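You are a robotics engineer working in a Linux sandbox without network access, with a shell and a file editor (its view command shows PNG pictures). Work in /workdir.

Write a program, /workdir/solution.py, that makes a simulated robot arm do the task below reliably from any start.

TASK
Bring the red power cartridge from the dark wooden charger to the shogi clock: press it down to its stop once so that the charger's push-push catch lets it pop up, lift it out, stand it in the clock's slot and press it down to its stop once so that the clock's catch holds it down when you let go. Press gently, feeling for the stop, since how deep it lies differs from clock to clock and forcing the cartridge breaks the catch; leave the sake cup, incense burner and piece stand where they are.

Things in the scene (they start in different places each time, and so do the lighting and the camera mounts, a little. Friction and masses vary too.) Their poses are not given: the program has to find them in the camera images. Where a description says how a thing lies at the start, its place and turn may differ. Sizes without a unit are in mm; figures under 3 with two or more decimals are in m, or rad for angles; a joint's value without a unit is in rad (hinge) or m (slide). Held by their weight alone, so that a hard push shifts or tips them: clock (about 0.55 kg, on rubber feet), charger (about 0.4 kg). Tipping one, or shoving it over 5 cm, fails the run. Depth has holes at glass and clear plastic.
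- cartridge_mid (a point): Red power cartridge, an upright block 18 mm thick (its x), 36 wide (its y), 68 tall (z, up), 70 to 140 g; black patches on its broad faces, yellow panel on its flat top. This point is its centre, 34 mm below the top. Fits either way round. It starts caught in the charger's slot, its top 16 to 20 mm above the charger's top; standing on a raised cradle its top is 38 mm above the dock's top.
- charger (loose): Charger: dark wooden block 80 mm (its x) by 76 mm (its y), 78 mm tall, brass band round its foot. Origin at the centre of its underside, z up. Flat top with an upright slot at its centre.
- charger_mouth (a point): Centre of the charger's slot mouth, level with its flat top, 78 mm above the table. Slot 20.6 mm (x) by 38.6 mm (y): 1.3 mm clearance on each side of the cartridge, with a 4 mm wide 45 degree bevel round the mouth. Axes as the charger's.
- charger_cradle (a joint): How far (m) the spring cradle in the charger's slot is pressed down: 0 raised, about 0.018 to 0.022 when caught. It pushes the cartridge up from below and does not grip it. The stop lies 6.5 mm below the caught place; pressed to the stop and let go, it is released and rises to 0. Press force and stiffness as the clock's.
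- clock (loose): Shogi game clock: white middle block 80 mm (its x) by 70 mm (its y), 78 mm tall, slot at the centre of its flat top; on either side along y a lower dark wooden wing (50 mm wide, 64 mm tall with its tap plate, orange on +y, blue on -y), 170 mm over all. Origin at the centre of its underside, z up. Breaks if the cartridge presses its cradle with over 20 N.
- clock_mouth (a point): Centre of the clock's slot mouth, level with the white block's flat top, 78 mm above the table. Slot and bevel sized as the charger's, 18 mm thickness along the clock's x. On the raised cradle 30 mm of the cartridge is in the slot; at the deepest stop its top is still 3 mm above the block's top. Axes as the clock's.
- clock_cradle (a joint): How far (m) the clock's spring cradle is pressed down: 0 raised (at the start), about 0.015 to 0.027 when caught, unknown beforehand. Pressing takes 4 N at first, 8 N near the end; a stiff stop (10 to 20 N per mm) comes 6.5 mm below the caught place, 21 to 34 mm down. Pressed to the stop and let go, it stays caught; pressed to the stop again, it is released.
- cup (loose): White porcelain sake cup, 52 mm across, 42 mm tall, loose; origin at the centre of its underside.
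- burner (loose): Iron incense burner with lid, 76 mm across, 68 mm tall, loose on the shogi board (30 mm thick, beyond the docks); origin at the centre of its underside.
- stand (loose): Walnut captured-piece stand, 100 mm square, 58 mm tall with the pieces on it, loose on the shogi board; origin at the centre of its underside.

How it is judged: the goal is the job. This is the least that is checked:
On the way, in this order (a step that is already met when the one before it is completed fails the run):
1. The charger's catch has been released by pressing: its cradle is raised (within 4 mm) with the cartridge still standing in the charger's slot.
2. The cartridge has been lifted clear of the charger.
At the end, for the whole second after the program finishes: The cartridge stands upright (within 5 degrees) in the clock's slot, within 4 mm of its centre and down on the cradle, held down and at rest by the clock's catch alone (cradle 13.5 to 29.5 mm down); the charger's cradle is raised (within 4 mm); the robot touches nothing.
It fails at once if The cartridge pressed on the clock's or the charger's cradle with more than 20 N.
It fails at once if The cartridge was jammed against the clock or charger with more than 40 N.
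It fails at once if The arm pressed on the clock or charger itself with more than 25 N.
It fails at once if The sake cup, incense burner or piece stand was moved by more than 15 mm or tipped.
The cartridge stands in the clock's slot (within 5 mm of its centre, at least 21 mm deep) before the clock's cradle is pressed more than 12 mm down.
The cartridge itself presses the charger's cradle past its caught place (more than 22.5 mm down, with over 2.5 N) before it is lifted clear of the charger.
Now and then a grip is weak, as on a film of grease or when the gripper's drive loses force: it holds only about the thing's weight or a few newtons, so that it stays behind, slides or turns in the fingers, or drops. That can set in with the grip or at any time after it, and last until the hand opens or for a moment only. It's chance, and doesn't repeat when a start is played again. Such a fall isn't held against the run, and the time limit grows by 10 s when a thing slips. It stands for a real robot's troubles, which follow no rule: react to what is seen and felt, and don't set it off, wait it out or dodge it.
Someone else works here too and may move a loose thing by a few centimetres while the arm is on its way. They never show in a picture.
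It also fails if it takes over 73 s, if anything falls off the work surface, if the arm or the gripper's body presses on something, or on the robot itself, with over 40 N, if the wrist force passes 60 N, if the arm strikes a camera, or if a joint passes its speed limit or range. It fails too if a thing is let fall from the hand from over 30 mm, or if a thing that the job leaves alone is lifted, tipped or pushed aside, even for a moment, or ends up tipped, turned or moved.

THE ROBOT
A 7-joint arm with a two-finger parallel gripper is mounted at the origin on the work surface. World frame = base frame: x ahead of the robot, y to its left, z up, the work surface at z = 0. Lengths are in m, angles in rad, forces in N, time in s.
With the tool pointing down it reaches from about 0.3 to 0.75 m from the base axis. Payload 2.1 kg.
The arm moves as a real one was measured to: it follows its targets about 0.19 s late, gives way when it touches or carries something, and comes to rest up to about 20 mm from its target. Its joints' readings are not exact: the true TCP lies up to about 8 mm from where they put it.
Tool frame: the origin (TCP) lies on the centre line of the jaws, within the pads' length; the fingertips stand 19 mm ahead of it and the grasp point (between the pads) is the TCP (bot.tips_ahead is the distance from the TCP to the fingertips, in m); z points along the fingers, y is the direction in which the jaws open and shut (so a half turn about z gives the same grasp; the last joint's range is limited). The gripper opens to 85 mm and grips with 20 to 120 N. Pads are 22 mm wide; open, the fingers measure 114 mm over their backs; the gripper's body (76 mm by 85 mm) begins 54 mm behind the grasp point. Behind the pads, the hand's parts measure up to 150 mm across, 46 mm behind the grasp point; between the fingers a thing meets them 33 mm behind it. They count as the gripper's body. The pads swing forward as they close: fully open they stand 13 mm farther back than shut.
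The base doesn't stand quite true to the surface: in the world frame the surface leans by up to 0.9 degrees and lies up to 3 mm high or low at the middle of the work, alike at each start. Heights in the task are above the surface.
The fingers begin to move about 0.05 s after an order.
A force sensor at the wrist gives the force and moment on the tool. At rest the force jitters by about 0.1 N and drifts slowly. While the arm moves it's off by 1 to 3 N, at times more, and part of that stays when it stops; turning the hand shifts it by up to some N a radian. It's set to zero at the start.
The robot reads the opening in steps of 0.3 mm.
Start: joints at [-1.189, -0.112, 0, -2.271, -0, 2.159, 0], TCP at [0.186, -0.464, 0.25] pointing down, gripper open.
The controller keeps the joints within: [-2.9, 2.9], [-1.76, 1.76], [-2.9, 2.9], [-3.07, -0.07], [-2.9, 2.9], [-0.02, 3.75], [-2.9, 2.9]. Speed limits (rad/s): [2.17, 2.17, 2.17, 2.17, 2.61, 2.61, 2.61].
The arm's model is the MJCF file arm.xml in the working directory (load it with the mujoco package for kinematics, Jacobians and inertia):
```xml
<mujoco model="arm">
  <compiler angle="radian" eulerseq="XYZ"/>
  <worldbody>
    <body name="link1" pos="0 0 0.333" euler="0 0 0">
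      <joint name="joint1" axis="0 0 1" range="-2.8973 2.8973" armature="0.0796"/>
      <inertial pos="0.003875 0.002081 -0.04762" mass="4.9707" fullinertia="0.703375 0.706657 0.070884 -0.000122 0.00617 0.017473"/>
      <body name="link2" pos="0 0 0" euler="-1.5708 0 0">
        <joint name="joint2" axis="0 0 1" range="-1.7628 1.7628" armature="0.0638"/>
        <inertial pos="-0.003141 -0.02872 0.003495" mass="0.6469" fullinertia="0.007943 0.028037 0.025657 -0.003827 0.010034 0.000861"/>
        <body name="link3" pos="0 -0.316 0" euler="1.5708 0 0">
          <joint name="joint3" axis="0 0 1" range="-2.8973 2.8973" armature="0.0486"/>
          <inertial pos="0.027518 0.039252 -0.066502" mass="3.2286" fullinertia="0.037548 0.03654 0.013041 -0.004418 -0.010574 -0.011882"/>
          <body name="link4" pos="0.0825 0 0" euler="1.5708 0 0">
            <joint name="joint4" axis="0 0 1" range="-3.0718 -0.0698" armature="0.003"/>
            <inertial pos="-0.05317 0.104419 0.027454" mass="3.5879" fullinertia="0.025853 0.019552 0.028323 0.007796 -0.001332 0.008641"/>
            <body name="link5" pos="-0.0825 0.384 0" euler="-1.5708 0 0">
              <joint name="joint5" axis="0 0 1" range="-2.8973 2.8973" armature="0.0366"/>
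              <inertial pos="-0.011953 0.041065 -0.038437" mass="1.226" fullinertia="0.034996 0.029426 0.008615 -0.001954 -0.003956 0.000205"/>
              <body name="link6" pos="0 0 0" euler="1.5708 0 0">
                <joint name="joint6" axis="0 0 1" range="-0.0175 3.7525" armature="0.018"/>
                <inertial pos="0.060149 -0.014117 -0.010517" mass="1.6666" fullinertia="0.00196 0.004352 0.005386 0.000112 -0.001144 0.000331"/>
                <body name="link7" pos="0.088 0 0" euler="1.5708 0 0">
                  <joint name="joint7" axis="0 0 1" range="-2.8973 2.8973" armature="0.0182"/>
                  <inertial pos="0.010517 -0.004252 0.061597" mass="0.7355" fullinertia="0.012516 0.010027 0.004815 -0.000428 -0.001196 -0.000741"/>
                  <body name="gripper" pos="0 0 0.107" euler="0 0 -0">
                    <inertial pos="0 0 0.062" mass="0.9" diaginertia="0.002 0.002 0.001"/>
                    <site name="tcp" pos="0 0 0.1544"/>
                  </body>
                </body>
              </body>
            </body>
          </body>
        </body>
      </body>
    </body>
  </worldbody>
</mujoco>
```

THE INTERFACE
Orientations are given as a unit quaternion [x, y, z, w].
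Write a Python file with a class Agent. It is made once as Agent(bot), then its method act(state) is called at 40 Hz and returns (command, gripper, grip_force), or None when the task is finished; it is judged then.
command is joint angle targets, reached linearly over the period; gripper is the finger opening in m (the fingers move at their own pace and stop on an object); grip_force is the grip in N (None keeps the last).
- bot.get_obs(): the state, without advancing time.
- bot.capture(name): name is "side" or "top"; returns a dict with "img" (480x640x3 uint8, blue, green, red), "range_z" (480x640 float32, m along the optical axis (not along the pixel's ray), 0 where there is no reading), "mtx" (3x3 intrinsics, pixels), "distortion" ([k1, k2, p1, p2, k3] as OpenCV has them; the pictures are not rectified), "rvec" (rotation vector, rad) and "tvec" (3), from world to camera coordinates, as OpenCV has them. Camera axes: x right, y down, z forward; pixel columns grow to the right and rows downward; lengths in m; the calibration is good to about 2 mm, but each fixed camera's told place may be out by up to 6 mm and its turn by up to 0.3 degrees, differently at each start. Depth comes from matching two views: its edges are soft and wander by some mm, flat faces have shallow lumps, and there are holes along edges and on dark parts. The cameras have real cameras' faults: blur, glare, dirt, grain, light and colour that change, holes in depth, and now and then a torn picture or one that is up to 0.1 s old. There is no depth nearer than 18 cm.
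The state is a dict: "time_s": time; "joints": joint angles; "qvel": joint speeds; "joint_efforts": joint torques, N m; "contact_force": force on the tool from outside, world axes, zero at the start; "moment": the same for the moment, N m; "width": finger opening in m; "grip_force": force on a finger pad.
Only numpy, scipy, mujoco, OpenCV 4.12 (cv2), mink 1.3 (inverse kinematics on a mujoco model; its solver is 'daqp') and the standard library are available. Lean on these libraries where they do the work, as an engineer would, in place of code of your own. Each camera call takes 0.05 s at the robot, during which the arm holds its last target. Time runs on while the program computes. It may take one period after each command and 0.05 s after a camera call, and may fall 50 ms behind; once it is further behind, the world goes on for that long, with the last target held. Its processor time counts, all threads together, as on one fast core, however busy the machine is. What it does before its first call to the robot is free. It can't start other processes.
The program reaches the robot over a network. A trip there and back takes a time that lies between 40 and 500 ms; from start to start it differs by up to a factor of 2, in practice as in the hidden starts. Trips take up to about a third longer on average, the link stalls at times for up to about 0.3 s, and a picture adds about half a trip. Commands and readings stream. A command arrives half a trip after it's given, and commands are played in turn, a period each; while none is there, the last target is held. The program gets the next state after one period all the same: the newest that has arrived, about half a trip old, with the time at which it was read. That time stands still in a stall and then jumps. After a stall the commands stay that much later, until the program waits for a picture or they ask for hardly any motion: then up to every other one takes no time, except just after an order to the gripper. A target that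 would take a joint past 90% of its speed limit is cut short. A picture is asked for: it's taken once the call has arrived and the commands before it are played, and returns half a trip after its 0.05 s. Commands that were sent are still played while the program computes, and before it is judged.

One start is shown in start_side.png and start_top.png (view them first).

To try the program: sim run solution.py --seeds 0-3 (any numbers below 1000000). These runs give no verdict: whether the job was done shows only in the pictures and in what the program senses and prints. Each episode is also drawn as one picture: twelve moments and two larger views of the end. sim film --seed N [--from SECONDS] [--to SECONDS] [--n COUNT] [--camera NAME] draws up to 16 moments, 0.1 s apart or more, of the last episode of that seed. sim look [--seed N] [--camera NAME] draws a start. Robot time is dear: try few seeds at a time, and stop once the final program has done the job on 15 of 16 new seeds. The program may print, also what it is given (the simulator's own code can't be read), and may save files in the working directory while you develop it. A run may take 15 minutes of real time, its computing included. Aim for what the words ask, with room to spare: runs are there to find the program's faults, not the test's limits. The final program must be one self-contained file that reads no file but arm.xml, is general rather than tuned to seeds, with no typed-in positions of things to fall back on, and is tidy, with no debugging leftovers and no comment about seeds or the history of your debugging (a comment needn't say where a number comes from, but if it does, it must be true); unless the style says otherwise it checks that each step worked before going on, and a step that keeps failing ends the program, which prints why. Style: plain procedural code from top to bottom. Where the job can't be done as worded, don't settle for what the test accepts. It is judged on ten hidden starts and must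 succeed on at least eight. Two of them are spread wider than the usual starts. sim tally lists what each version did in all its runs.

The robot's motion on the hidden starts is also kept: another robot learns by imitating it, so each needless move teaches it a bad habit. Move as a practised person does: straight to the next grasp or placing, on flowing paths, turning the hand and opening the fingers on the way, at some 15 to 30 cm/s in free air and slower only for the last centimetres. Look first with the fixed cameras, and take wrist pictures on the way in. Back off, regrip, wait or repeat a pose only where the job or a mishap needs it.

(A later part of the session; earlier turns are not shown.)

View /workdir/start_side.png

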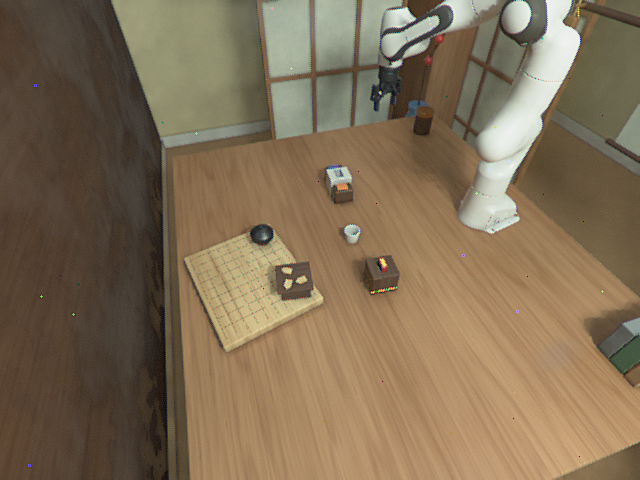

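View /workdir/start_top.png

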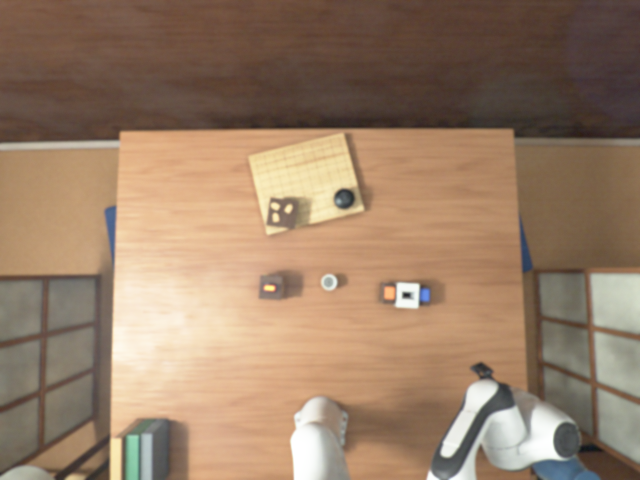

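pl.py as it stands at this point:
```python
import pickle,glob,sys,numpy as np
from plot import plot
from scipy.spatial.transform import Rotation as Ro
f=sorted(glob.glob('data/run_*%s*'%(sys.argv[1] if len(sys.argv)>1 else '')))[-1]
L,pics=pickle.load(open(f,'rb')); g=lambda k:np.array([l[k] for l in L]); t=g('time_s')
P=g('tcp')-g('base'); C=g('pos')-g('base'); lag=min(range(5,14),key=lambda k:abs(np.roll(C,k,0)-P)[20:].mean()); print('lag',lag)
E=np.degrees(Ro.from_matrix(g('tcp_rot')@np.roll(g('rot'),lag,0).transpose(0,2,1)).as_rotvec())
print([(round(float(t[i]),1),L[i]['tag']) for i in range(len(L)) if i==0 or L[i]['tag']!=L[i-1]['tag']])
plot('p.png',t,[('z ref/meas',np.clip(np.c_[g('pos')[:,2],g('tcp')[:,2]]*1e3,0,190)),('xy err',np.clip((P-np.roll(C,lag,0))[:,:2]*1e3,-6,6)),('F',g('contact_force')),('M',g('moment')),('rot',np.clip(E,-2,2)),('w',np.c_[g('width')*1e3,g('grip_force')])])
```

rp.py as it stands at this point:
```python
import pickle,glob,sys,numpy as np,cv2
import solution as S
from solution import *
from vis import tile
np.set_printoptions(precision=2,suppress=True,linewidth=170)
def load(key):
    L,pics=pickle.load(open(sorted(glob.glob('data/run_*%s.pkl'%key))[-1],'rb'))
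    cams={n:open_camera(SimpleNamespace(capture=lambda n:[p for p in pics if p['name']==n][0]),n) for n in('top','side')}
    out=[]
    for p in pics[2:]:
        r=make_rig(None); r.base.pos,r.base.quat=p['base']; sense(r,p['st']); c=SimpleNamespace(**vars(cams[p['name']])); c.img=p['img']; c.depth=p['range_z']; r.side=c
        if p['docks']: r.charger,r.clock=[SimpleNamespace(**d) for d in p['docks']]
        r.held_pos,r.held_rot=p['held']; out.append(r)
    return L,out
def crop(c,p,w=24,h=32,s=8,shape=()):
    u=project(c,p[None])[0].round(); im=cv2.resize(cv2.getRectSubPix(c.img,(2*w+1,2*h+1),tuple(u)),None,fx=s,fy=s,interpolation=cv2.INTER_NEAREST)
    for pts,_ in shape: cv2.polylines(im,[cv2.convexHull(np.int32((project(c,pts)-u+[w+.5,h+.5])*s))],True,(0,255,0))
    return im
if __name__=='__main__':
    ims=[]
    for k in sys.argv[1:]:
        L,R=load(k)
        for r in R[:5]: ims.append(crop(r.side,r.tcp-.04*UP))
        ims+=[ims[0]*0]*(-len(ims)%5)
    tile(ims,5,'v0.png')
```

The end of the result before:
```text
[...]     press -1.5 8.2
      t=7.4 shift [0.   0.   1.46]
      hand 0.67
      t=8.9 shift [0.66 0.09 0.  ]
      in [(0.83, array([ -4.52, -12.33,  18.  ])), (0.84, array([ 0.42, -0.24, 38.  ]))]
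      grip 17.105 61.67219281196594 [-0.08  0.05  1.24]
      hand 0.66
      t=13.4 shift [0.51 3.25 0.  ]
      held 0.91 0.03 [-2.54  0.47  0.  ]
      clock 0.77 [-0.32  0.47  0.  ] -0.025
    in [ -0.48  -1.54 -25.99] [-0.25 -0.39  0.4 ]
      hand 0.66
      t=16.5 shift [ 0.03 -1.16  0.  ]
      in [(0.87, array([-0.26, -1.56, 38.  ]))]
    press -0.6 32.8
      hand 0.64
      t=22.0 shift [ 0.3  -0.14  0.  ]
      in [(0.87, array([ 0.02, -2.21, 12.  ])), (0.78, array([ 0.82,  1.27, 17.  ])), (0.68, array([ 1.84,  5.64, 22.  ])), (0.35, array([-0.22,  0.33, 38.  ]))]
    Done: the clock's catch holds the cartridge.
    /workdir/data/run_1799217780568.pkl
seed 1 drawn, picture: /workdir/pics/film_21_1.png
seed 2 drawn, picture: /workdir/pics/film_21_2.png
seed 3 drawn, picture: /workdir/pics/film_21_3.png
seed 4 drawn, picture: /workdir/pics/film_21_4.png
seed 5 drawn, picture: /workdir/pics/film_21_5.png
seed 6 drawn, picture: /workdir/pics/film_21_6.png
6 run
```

```bash
cd /workdir; python pl.py 0568; cat > drop.py <<'E'
_A2=Agent
class Agent(_A2):
    n=0
    def act(s,st):
        o=super().act(st); r=s.rig
        if o is None: return o
        if s.n or r.held_pos is not None: s.n+=1
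        if s.n==1: s.when=WHEN[int(r.top.lean[0]*1e7)%len(WHEN)]; print('INJECT at',s.when)
        if s.n and s.when<=s.n<s.when+7: return o[0],.026,o[2]
        return o
E
(cat dev.py; echo 'WHEN=[45,52,60,72]'; cat drop.py) > dev2.py; sim run dev2.py --seeds 7-9
```

View /workdir/pics/film_21_6.png

View /workdir/p.png

```text
lag 8
[(0.0, 'pop_up/move'), (4.2, 'pop_up/look/wait'), (4.3, 'pop_up/press/move'), (5.1, 'pop_up/press'), (7.4, 'pop_up/move'), (8.6, 'pop_up/look/wait'), (8.7, 'stand_in_clock/carry_to_clock/move'), (9.7, 'stand_in_clock/carry_to_clock/grip'), (10.1, 'stand_in_clock/carry_to_clock/move'), (13.0, 'stand_in_clock/insert/look/wait'), (13.2, 'stand_in_clock/insert/lower_into_slot/move'), (14.1, 'stand_in_clock/insert/lower_into_slot'), (15.4, 'stand_in_clock/let_go/wait'), (15.5, 'stand_in_clock/move'), (16.2, 'stand_in_clock/look/wait'), (16.3, 'latch/press/move'), (16.9, 'latch/press'), (20.4, 'latch/move'), (21.6, 'latch/look/wait')]
seed 7: ran (31.07 s, 0.74 s of it while the program computed)
  peaks (forces smoothed over 0.04 s; joint_speed as a share of its limit): {'wrist_N': 12.59, 'joint_speed': 0.5}
  printed:
      hand 0.59
      t=2.9 shift [ 0.79  6.86 -9.02]
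      charger 0.85 [-0.32  0.08 18.  ]
      in [(0.85, array([-0.32,  0.08, 18.  ])), (0.61, array([-4.88, -3.93, 38.  ]))]
    press -2.3 8.4
      t=5.8 shift [0.   0.   2.27]
      hand 0.62
      t=7.4 shift [0.34 1.11 0.  ]
      in [(0.39, array([ 4.77,  5.43, 18.  ])), (0.8, array([-0.86, -0.79, 38.  ]))]
      grip 17.105 61.67315483093262 [-0.21  0.11  2.65]
    INJECT at 45
      hand 0.41
      t=11.1 shift [-1.64 -3.43  0.  ]
      in [(0.26, array([ 0.59,  6.41, 38.  ]))]
      in [(0.16, array([-4.2 , 11.01, 18.  ])), (0.12, array([-9.96,  3.7 , 38.  ]))]
      clock 0.71 [0.08 0.2  0.  ] -0.005
      hand 0.57
      t=11.9 shift [-0.42  1.77  0.  ]
      in [(0.26, array([ 0.44,  6.48, 38.  ]))]
      in [(0.14, array([-4.87, 10.52, 18.  ])), (0.1, array([-9.14, -5.45, 38.  ]))]
      clock 0.71 [-0.01 -0.02  0.  ] 0.0
    The cartridge slipped; fetching it again.
      fallen 0.87 [ 498.45 -208.31   34.  ] [0. 0. 1.] [1.   0.06 0.  ] [[ 498.34 -189.95   39.13]
     [ 499.59 -189.35   16.91]]
      hand 0.6
      t=16.0 shift [1.62 1.31 0.  ]
      grip 17.105 58.59591364860535 [ 0.67 -0.47 -0.32]
      hand 0.64
      t=21.1 shift [-2.88 -3.55  0.  ]
      held 0.8 0.16 [-0.7   4.82  0.  ]
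      clock 0.69 [-0.24  0.08  0.  ] -0.007
    in [  0.46  -2.68 -24.56] [-1.83 -1.42  6.13]
      hand 0.6
      t=24.9 shift [0.08 0.15 0.  ]
      in [(0.82, array([-0.08, -0.31, 38.  ]))]
    press -0.4 28.5
      hand 0.63
      t=29.6 shift [ 0.5  -0.09  0.  ]
      in [(0.85, array([-0.98, -1.2 , 12.  ])), (0.85, array([ 0.58,  0.98, 17.  ])), (0.78, array([ 2.13,  3.35, 22.  ])), (0.42, array([ 0.01,  0.34, 38.  ]))]
    Done: the clock's catch holds the cartridge.
    /workdir/data/run_1799218111263.pkl
seed 8: ran (19.44 s, 0.59 s of it while the program computed)
  peaks (forces smoothed over 0.04 s; joint_speed as a share of its limit): {'wrist_N': 12.42, 'joint_speed': 0.47}; upsets: ['clock was moved 16 mm at 12.6 s']
  printed:
      hand 0.54
      t=4.7 shift [-4.81 -2.37 -8.82]
      charger 0.87 [ 0.   -0.06 18.  ]
      in [(0.87, array([ 0.  , -0.06, 18.  ])), (0.56, array([ 6.77, 10.31, 38.  ]))]
    press -2.0 7.8
      t=7.5 shift [0.   0.   2.03]
      hand 0.5
      t=9.1 shift [-0.11  0.67  0.  ]
      in [(0.81, array([ -6.8 , -11.26,  18.  ])), (0.8, array([ 0.31,  0.23, 38.  ]))]
      grip 17.105 61.72608017921448 [0.51 0.66 0.22]
    INJECT at 72
      hand 0.57
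      t=13.5 shift [0.07 1.15 0.  ]
      in [(0.33, array([-7.87, 10.87, 38.  ]))]
      in [(0.2, array([-6.16,  2.05, 18.  ])), (0.18, array([-2.19, 13.6 , 38.  ]))]
      clock 0.75 [-12.91   9.14   0.  ] 0.012
      hand 0.66
      t=13.9 shift [0.1 1.1 0. ]
      in [(0.37, array([ 4.74,  2.54, 38.  ]))]
      in [(0.18, array([-5.91,  1.66, 18.  ])), (0.18, array([-2.76, 13.31, 38.  ]))]
      clock 0.74 [0.06 0.15 0.  ] 0.0
    The cartridge slipped; fetching it again.
      fallen 0.85 [531.74 -48.73   9.  ] [ 0.23 -0.97  0.  ] [ 0. -0. -1.] [[524.19 -29.85  19.57]
     [540.84 -17.21  14.5 ]]
      hand 0.55
      t=18.0 shift [-0.06 -0.26  0.  ]
    Stopped: the fallen cartridge lies where the hand cannot grasp it.
    /workdir/data/run_1799218097071.pkl
seed 9: ran (49.65 s, 1.02 s of it while the program computed)
  peaks (forces smoothed over 0.04 s; joint_speed as a share of its limit): {'wrist_N': 12.51, 'joint_speed': 0.9}; upsets: ['clock was moved 22 mm at 39.4 s']
  printed:
      hand 0.65
      t=3.0 shift [-1.04  4.09 -6.96]
      charger 0.83 [ 0.64  0.43 18.  ]
      in [(0.83, array([ 0.64,  0.43, 18.  ])), (0.73, array([-4.24, -2.59, 38.  ]))]
    press -0.1 8.0
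      t=5.7 shift [0.   0.   0.06]
      hand 0.71
      t=7.2 shift [-0.8  -1.52  0.  ]
      in [(0.53, array([ 3.32,  5.23, 18.  ])), (0.87, array([-1.77, -0.7 , 38.  ]))]
      grip 17.105 61.77921652793884 [-0.37  0.67  2.1 ]
    INJECT at 45
      hand 0.48
      t=10.7 shift [-1.87 -2.77  0.  ]
      in [(0.39, array([ 0.9 , 11.44, 38.  ]))]
      in [(0.33, array([ 4.91,  3.92, 18.  ])), (0.31, array([-3.59,  4.19, 38.  ]))]
      clock 0.79 [0.06 0.07 0.  ] -0.0
      hand 0.67
      t=11.1 shift [-0.52  1.41  0.  ]
      in [(0.38, array([ 0.72, 11.28, 38.  ]))]
      in [(0.36, array([ 0.47, 16.29, 18.  ])), (0.35, array([-3.35,  4.88, 38.  ]))]
      clock 0.79 [ 0.01 -0.    0.  ] -0.0
    The cartridge slipped; fetching it again.
      fallen 0.84 [399.21  39.19   9.  ] [0.29 0.96 0.  ] [ 0.  0. -1.] [[407.11  38.59  18.64]
     [392.73  40.81  17.19]]
      hand 0.72
      t=14.6 shift [ 0.22 -0.69  0.  ]
      right 45.0 [404.12  55.43  23.21] [433.6  100.34  50.97]
      grip 33.89900000000001 59.504335820674896 [-0.6   1.95  3.63]
      hand 0.51
      t=22.2 shift [0.76 1.91 0.  ]
      put 0.4501054286956787 [-14.73 -15.05   0.  ]
      fallen 0.8 [398.03  39.18   9.  ] [0.35 0.94 0.  ] [ 0.  0. -1.] [[403.54  31.4   20.85]
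     [403.35  39.94  18.91]]
      right 45.0 [403.91  55.1   23.21] [457.83 106.53  50.97]
      grip 33.89900000000001 59.02789634652436 [0.12 1.05 3.62]
      hand 0.52
      t=33.5 shift [-0.41 -0.56  0.  ]
      put 0.9088606238365173 [4.92 5.68 0.  ]
      grip 17.105 58.5932457447052 [ 0.14 -0.06  0.98]
      hand 0.41
      t=40.2 shift [ 0.32 -0.5   0.  ]
      held 0.8 -0.0 [-3.92 -4.51  0.  ]
      clock 0.79 [-19.22 -10.67   0.  ] -0.002
    in [ -0.38  -0.74 -26.11] [-0.23  0.09  0.13]
      hand 0.43
      t=43.4 shift [-1.38 -1.02  0.  ]
      in [(0.76, array([ 0.79, -0.17, 38.  ]))]
    press -1.0 28.9
      hand 0.47
      t=48.2 shift [1.29 0.5  0.  ]
      in [(0.76, array([-1.47, -2.93, 12.  ])), (0.78, array([ 0.7 , -0.39, 17.  ])), (0.76, array([ 2.81,  1.77, 22.  ])), (0.43, array([-4.44,  0.29, 38.  ]))]
    Done: the clock's catch holds the cartridge.
    /workdir/data/run_1799218134548.pkl
seed 7 drawn, picture: /workdir/pics/film_24_7.png
seed 8 drawn, picture: /workdir/pics/film_24_8.png
seed 9 drawn, picture: /workdir/pics/film_24_9.png
3 run
```

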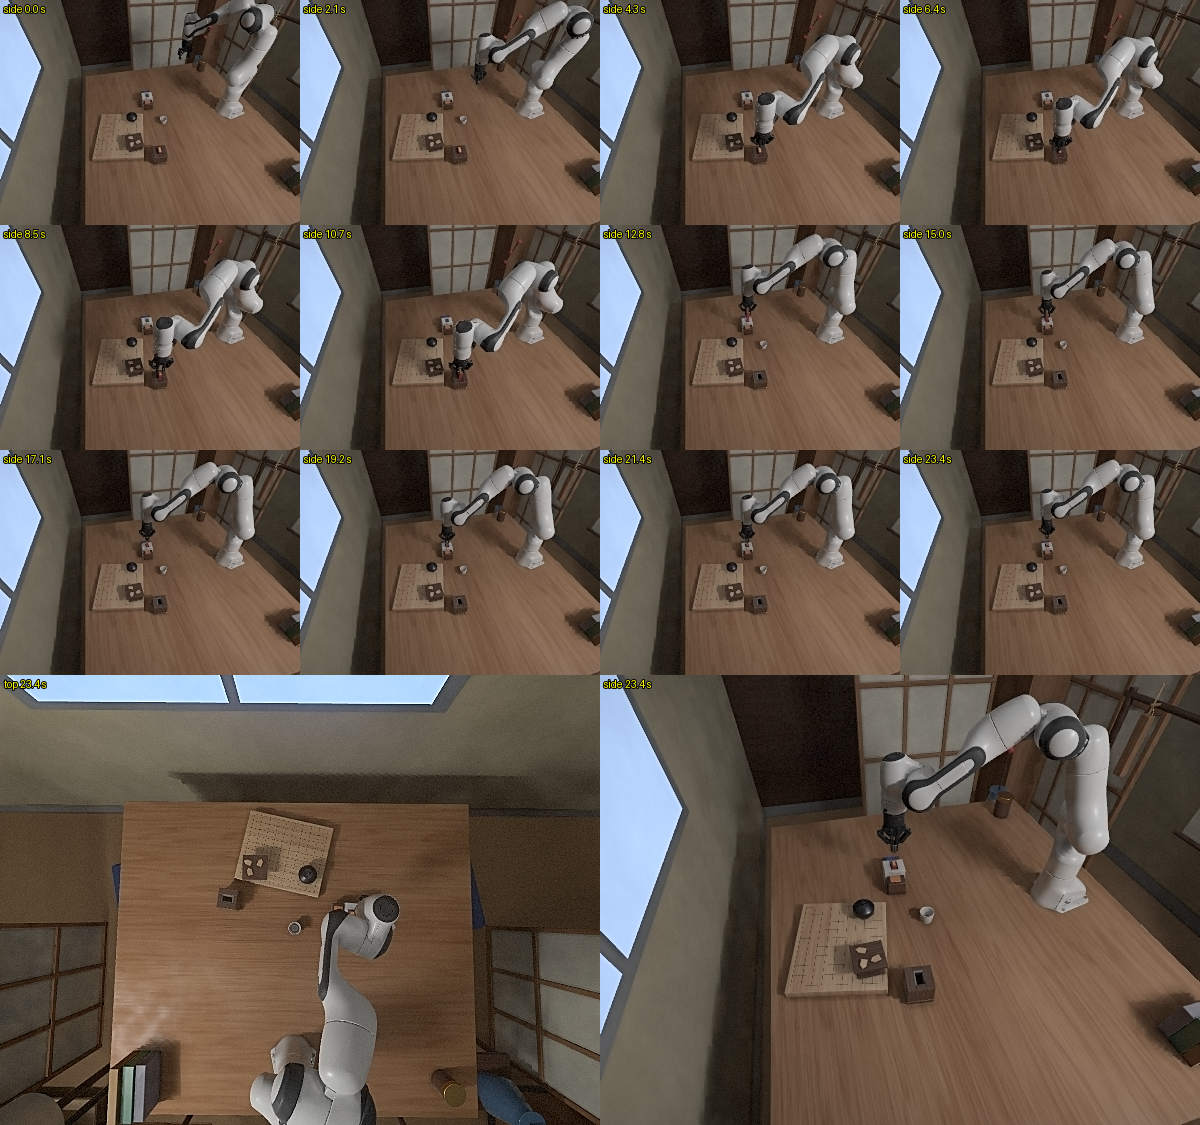

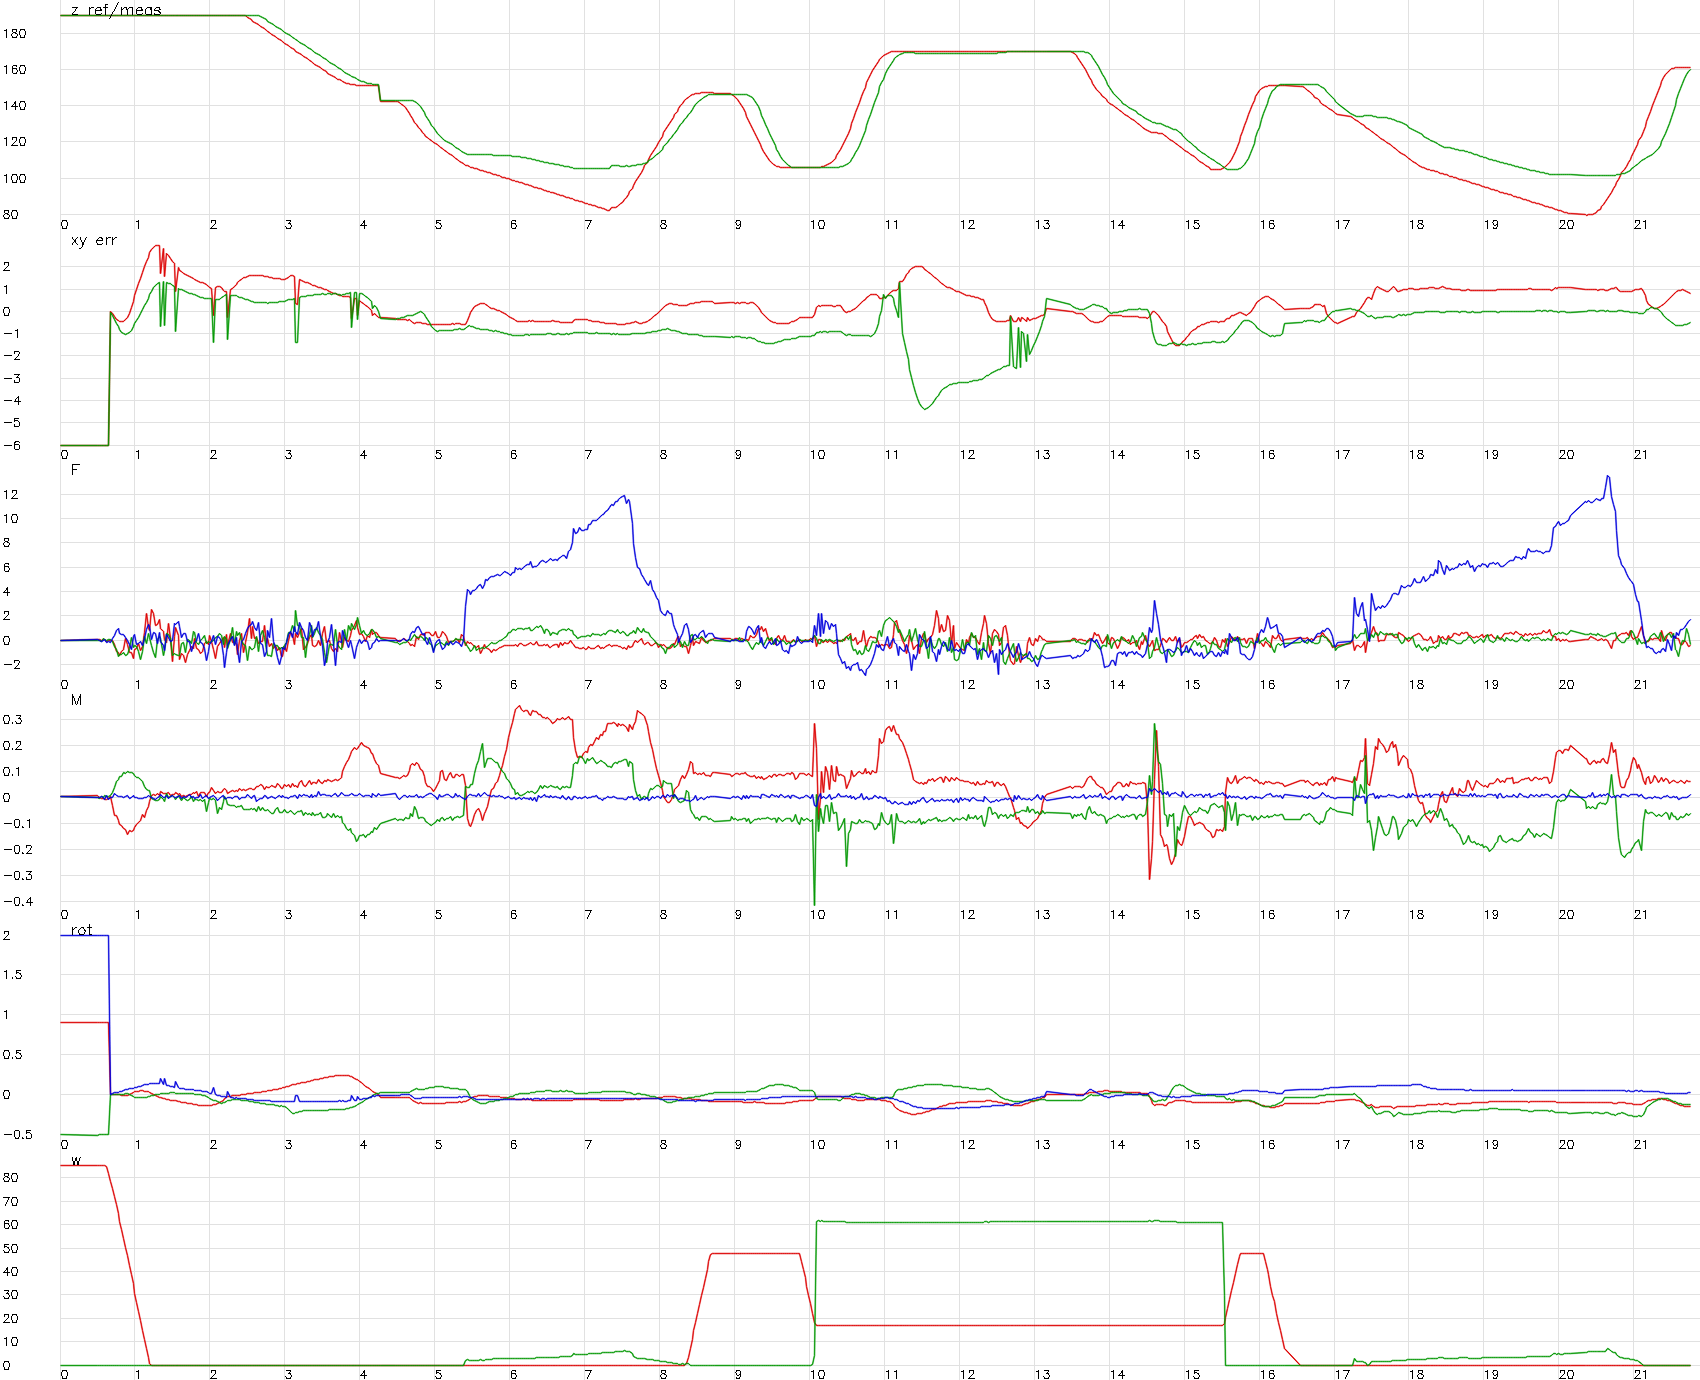

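```bash
cd /workdir; python pl.py 4548; cat > j.py <<'E'
from rp import *
ims=[]
for k in sys.argv[1:]:
    L,R=load(k); v=np.array([l['qvel'] for l in L]); i,j=np.unravel_index(abs(v).argmax(),v.shape); print(k,'vmax',v[i,j],j,L[i]['time_s'],L[i]['tag'],L[i]['joints'],v[i-12:i+8,j])
    for a,b in zip(R,R[1:]):
        if a.side.name=='top':
            b.top=a.side; s,p,rot=find_fallen(b)
            for c in (b.top,b.side): ims.append(crop(c,p,w=30,h=30,s=7,shape=cartridge_shape(c.eye,p,rot)))
        if b.held_pos is not None:
            fa=placed([(drum(55,-235,-185),WHITE)],b.tcp,b.tcp_rot); s,b.tcp=locate(b.side,lambda p:hand_shape(p,b.tcp_rot,.017),b.tcp,10,cover=fa); b.hand=hand_shape(b.tcp,b.tcp_rot,.017)
            ims.append(crop(b.side,b.tcp-.02*UP,w=21,h=21,s=10,shape=measure_hold(b) or ()))
if ims: tile(ims,4,'v0.png')
E
python j.py 1263 7071 4548
```

View /workdir/v0.png

View /workdir/p.png

```text
lag 9
[(0.0, 'pop_up/move'), (2.7, 'pop_up/look/wait'), (2.8, 'pop_up/press/move'), (3.6, 'pop_up/press'), (5.7, 'pop_up/move'), (6.9, 'pop_up/look/wait'), (7.0, 'stand_in_clock/carry_to_clock/move'), (8.0, 'stand_in_clock/carry_to_clock/grip'), (8.4, 'stand_in_clock/carry_to_clock/move'), (10.3, 'stand_in_clock/let_go/wait'), (10.4, 'stand_in_clock/look/wait'), (10.9, 'stand_in_clock/stand_up/search/move'), (12.6, 'stand_in_clock/stand_up/move'), (14.2, 'stand_in_clock/stand_up/look/wait'), (14.4, 'stand_in_clock/stand_up/shift_fallen/move'), (18.6, 'stand_in_clock/stand_up/shift_fallen/grip'), (19.0, 'stand_in_clock/stand_up/shift_fallen/move'), (20.0, 'stand_in_clock/stand_up/shift_fallen/let_go/wait'), (20.1, 'stand_in_clock/stand_up/shift_fallen/move'), (21.9, 'stand_in_clock/stand_up/look/wait'), (22.0, 'stand_in_clock/stand_up/search/move'), (23.3, 'stand_in_clock/stand_up/shift_fallen/move'), (26.1, 'stand_in_clock/stand_up/shift_fallen/grip'), (26.5, 'stand_in_clock/stand_up/shift_fallen/move'), (30.2, 'stand_in_clock/stand_up/shift_fallen/set_down'),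 (31.3, 'stand_in_clock/stand_up/shift_fallen/let_go/wait'), (31.4, 'stand_in_clock/stand_up/shift_fallen/move'), (33.2, 'stand_in_clock/stand_up/look/wait'), (33.3, 'stand_in_clock/carry_to_clock/move'), (36.7, 'stand_in_clock/carry_to_clock/grip'), (37.3, 'stand_in_clock/carry_to_clock/move'), (39.7, 'stand_in_clock/insert/look/wait'), (39.9, 'stand_in_clock/insert/lower_into_slot/move'), (41.1, 'stand_in_clock/insert/lower_into_slot'), (42.2, 'stand_in_clock/let_go/wait'), (42.3, 'stand_in_clock/move'), (43.0, 'stand_in_clock/look/wait'), (43.2, 'latch/press/move'), (43.8, 'latch/press'), (46.7, 'latch/move'), (47.9, 'latch/look/wait')]
1263 vmax -1.1221347135674482 4 24.4917 stand_in_clock/move [ 0.27  0.01  0.   -2.44  0.13  2.48  1.93] [-0.04 -0.06 -0.09 -0.1  -0.13 -0.2  -0.3  -0.44 -0.59 -0.75 -0.92 -1.05 -1.12 -1.11 -1.04 -0.93 -0.79 -0.62 -0.45 -0.28]
  fallen 0.87 [ 494.52 -212.98   34.  ] [0. 0. 1.] [1. 0. 0.] [[ 494.34 -194.83   39.13]
 [ 499.59 -189.35   16.91]]
  held 0.8 0.16 [-0.7   4.82  0.  ]
7071 vmax -1.029683039817101 1 14.9167 stand_in_clock/stand_up/search/move [-0.26 -0.39 -0.   -2.6  -0.02  2.21  1.13] [-0.78 -0.83 -0.87 -0.91 -0.94 -0.97 -0.98 -0.98 -0.98 -1.01 -1.01 -1.02 -1.03 -1.01 -0.97 -0.91 -0.89 -0.88 -0.86 -0.86]
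  fallen 0.83 [534.7  -47.38   9.  ] [ 0.23 -0.97  0.  ] [ 0. -0. -1.] [[527.14 -28.49  19.57]
 [540.84 -17.21  14.5 ]]
4548 vmax -2.3531851833461555 4 32.825 stand_in_clock/stand_up/shift_fallen/move [ 0.17 -0.09  0.01 -2.6   0.43  2.65 -1.23] [-2.24 -2.27 -2.3  -2.32 -2.33 -2.33 -2.34 -2.33 -2.34 -2.34 -2.34 -2.35 -2.35 -2.35 -2.35 -2.23 -1.95 -1.6  -1.3  -1.04]
  fallen 0.82 [405.5  41.7   9. ] [0.29 0.96 0.  ] [ 0.  0. -1.] [[413.4   41.1   18.64]
 [392.73  40.81  17.19]]
  fallen 0.78 [404.32  41.69   9.  ] [0.35 0.94 0.  ] [ 0.  0. -1.] [[409.83  33.91  20.85]
 [403.35  39.94  18.91]]
  held 0.8 -0.0 [-3.9  -4.52  0.  ]
```

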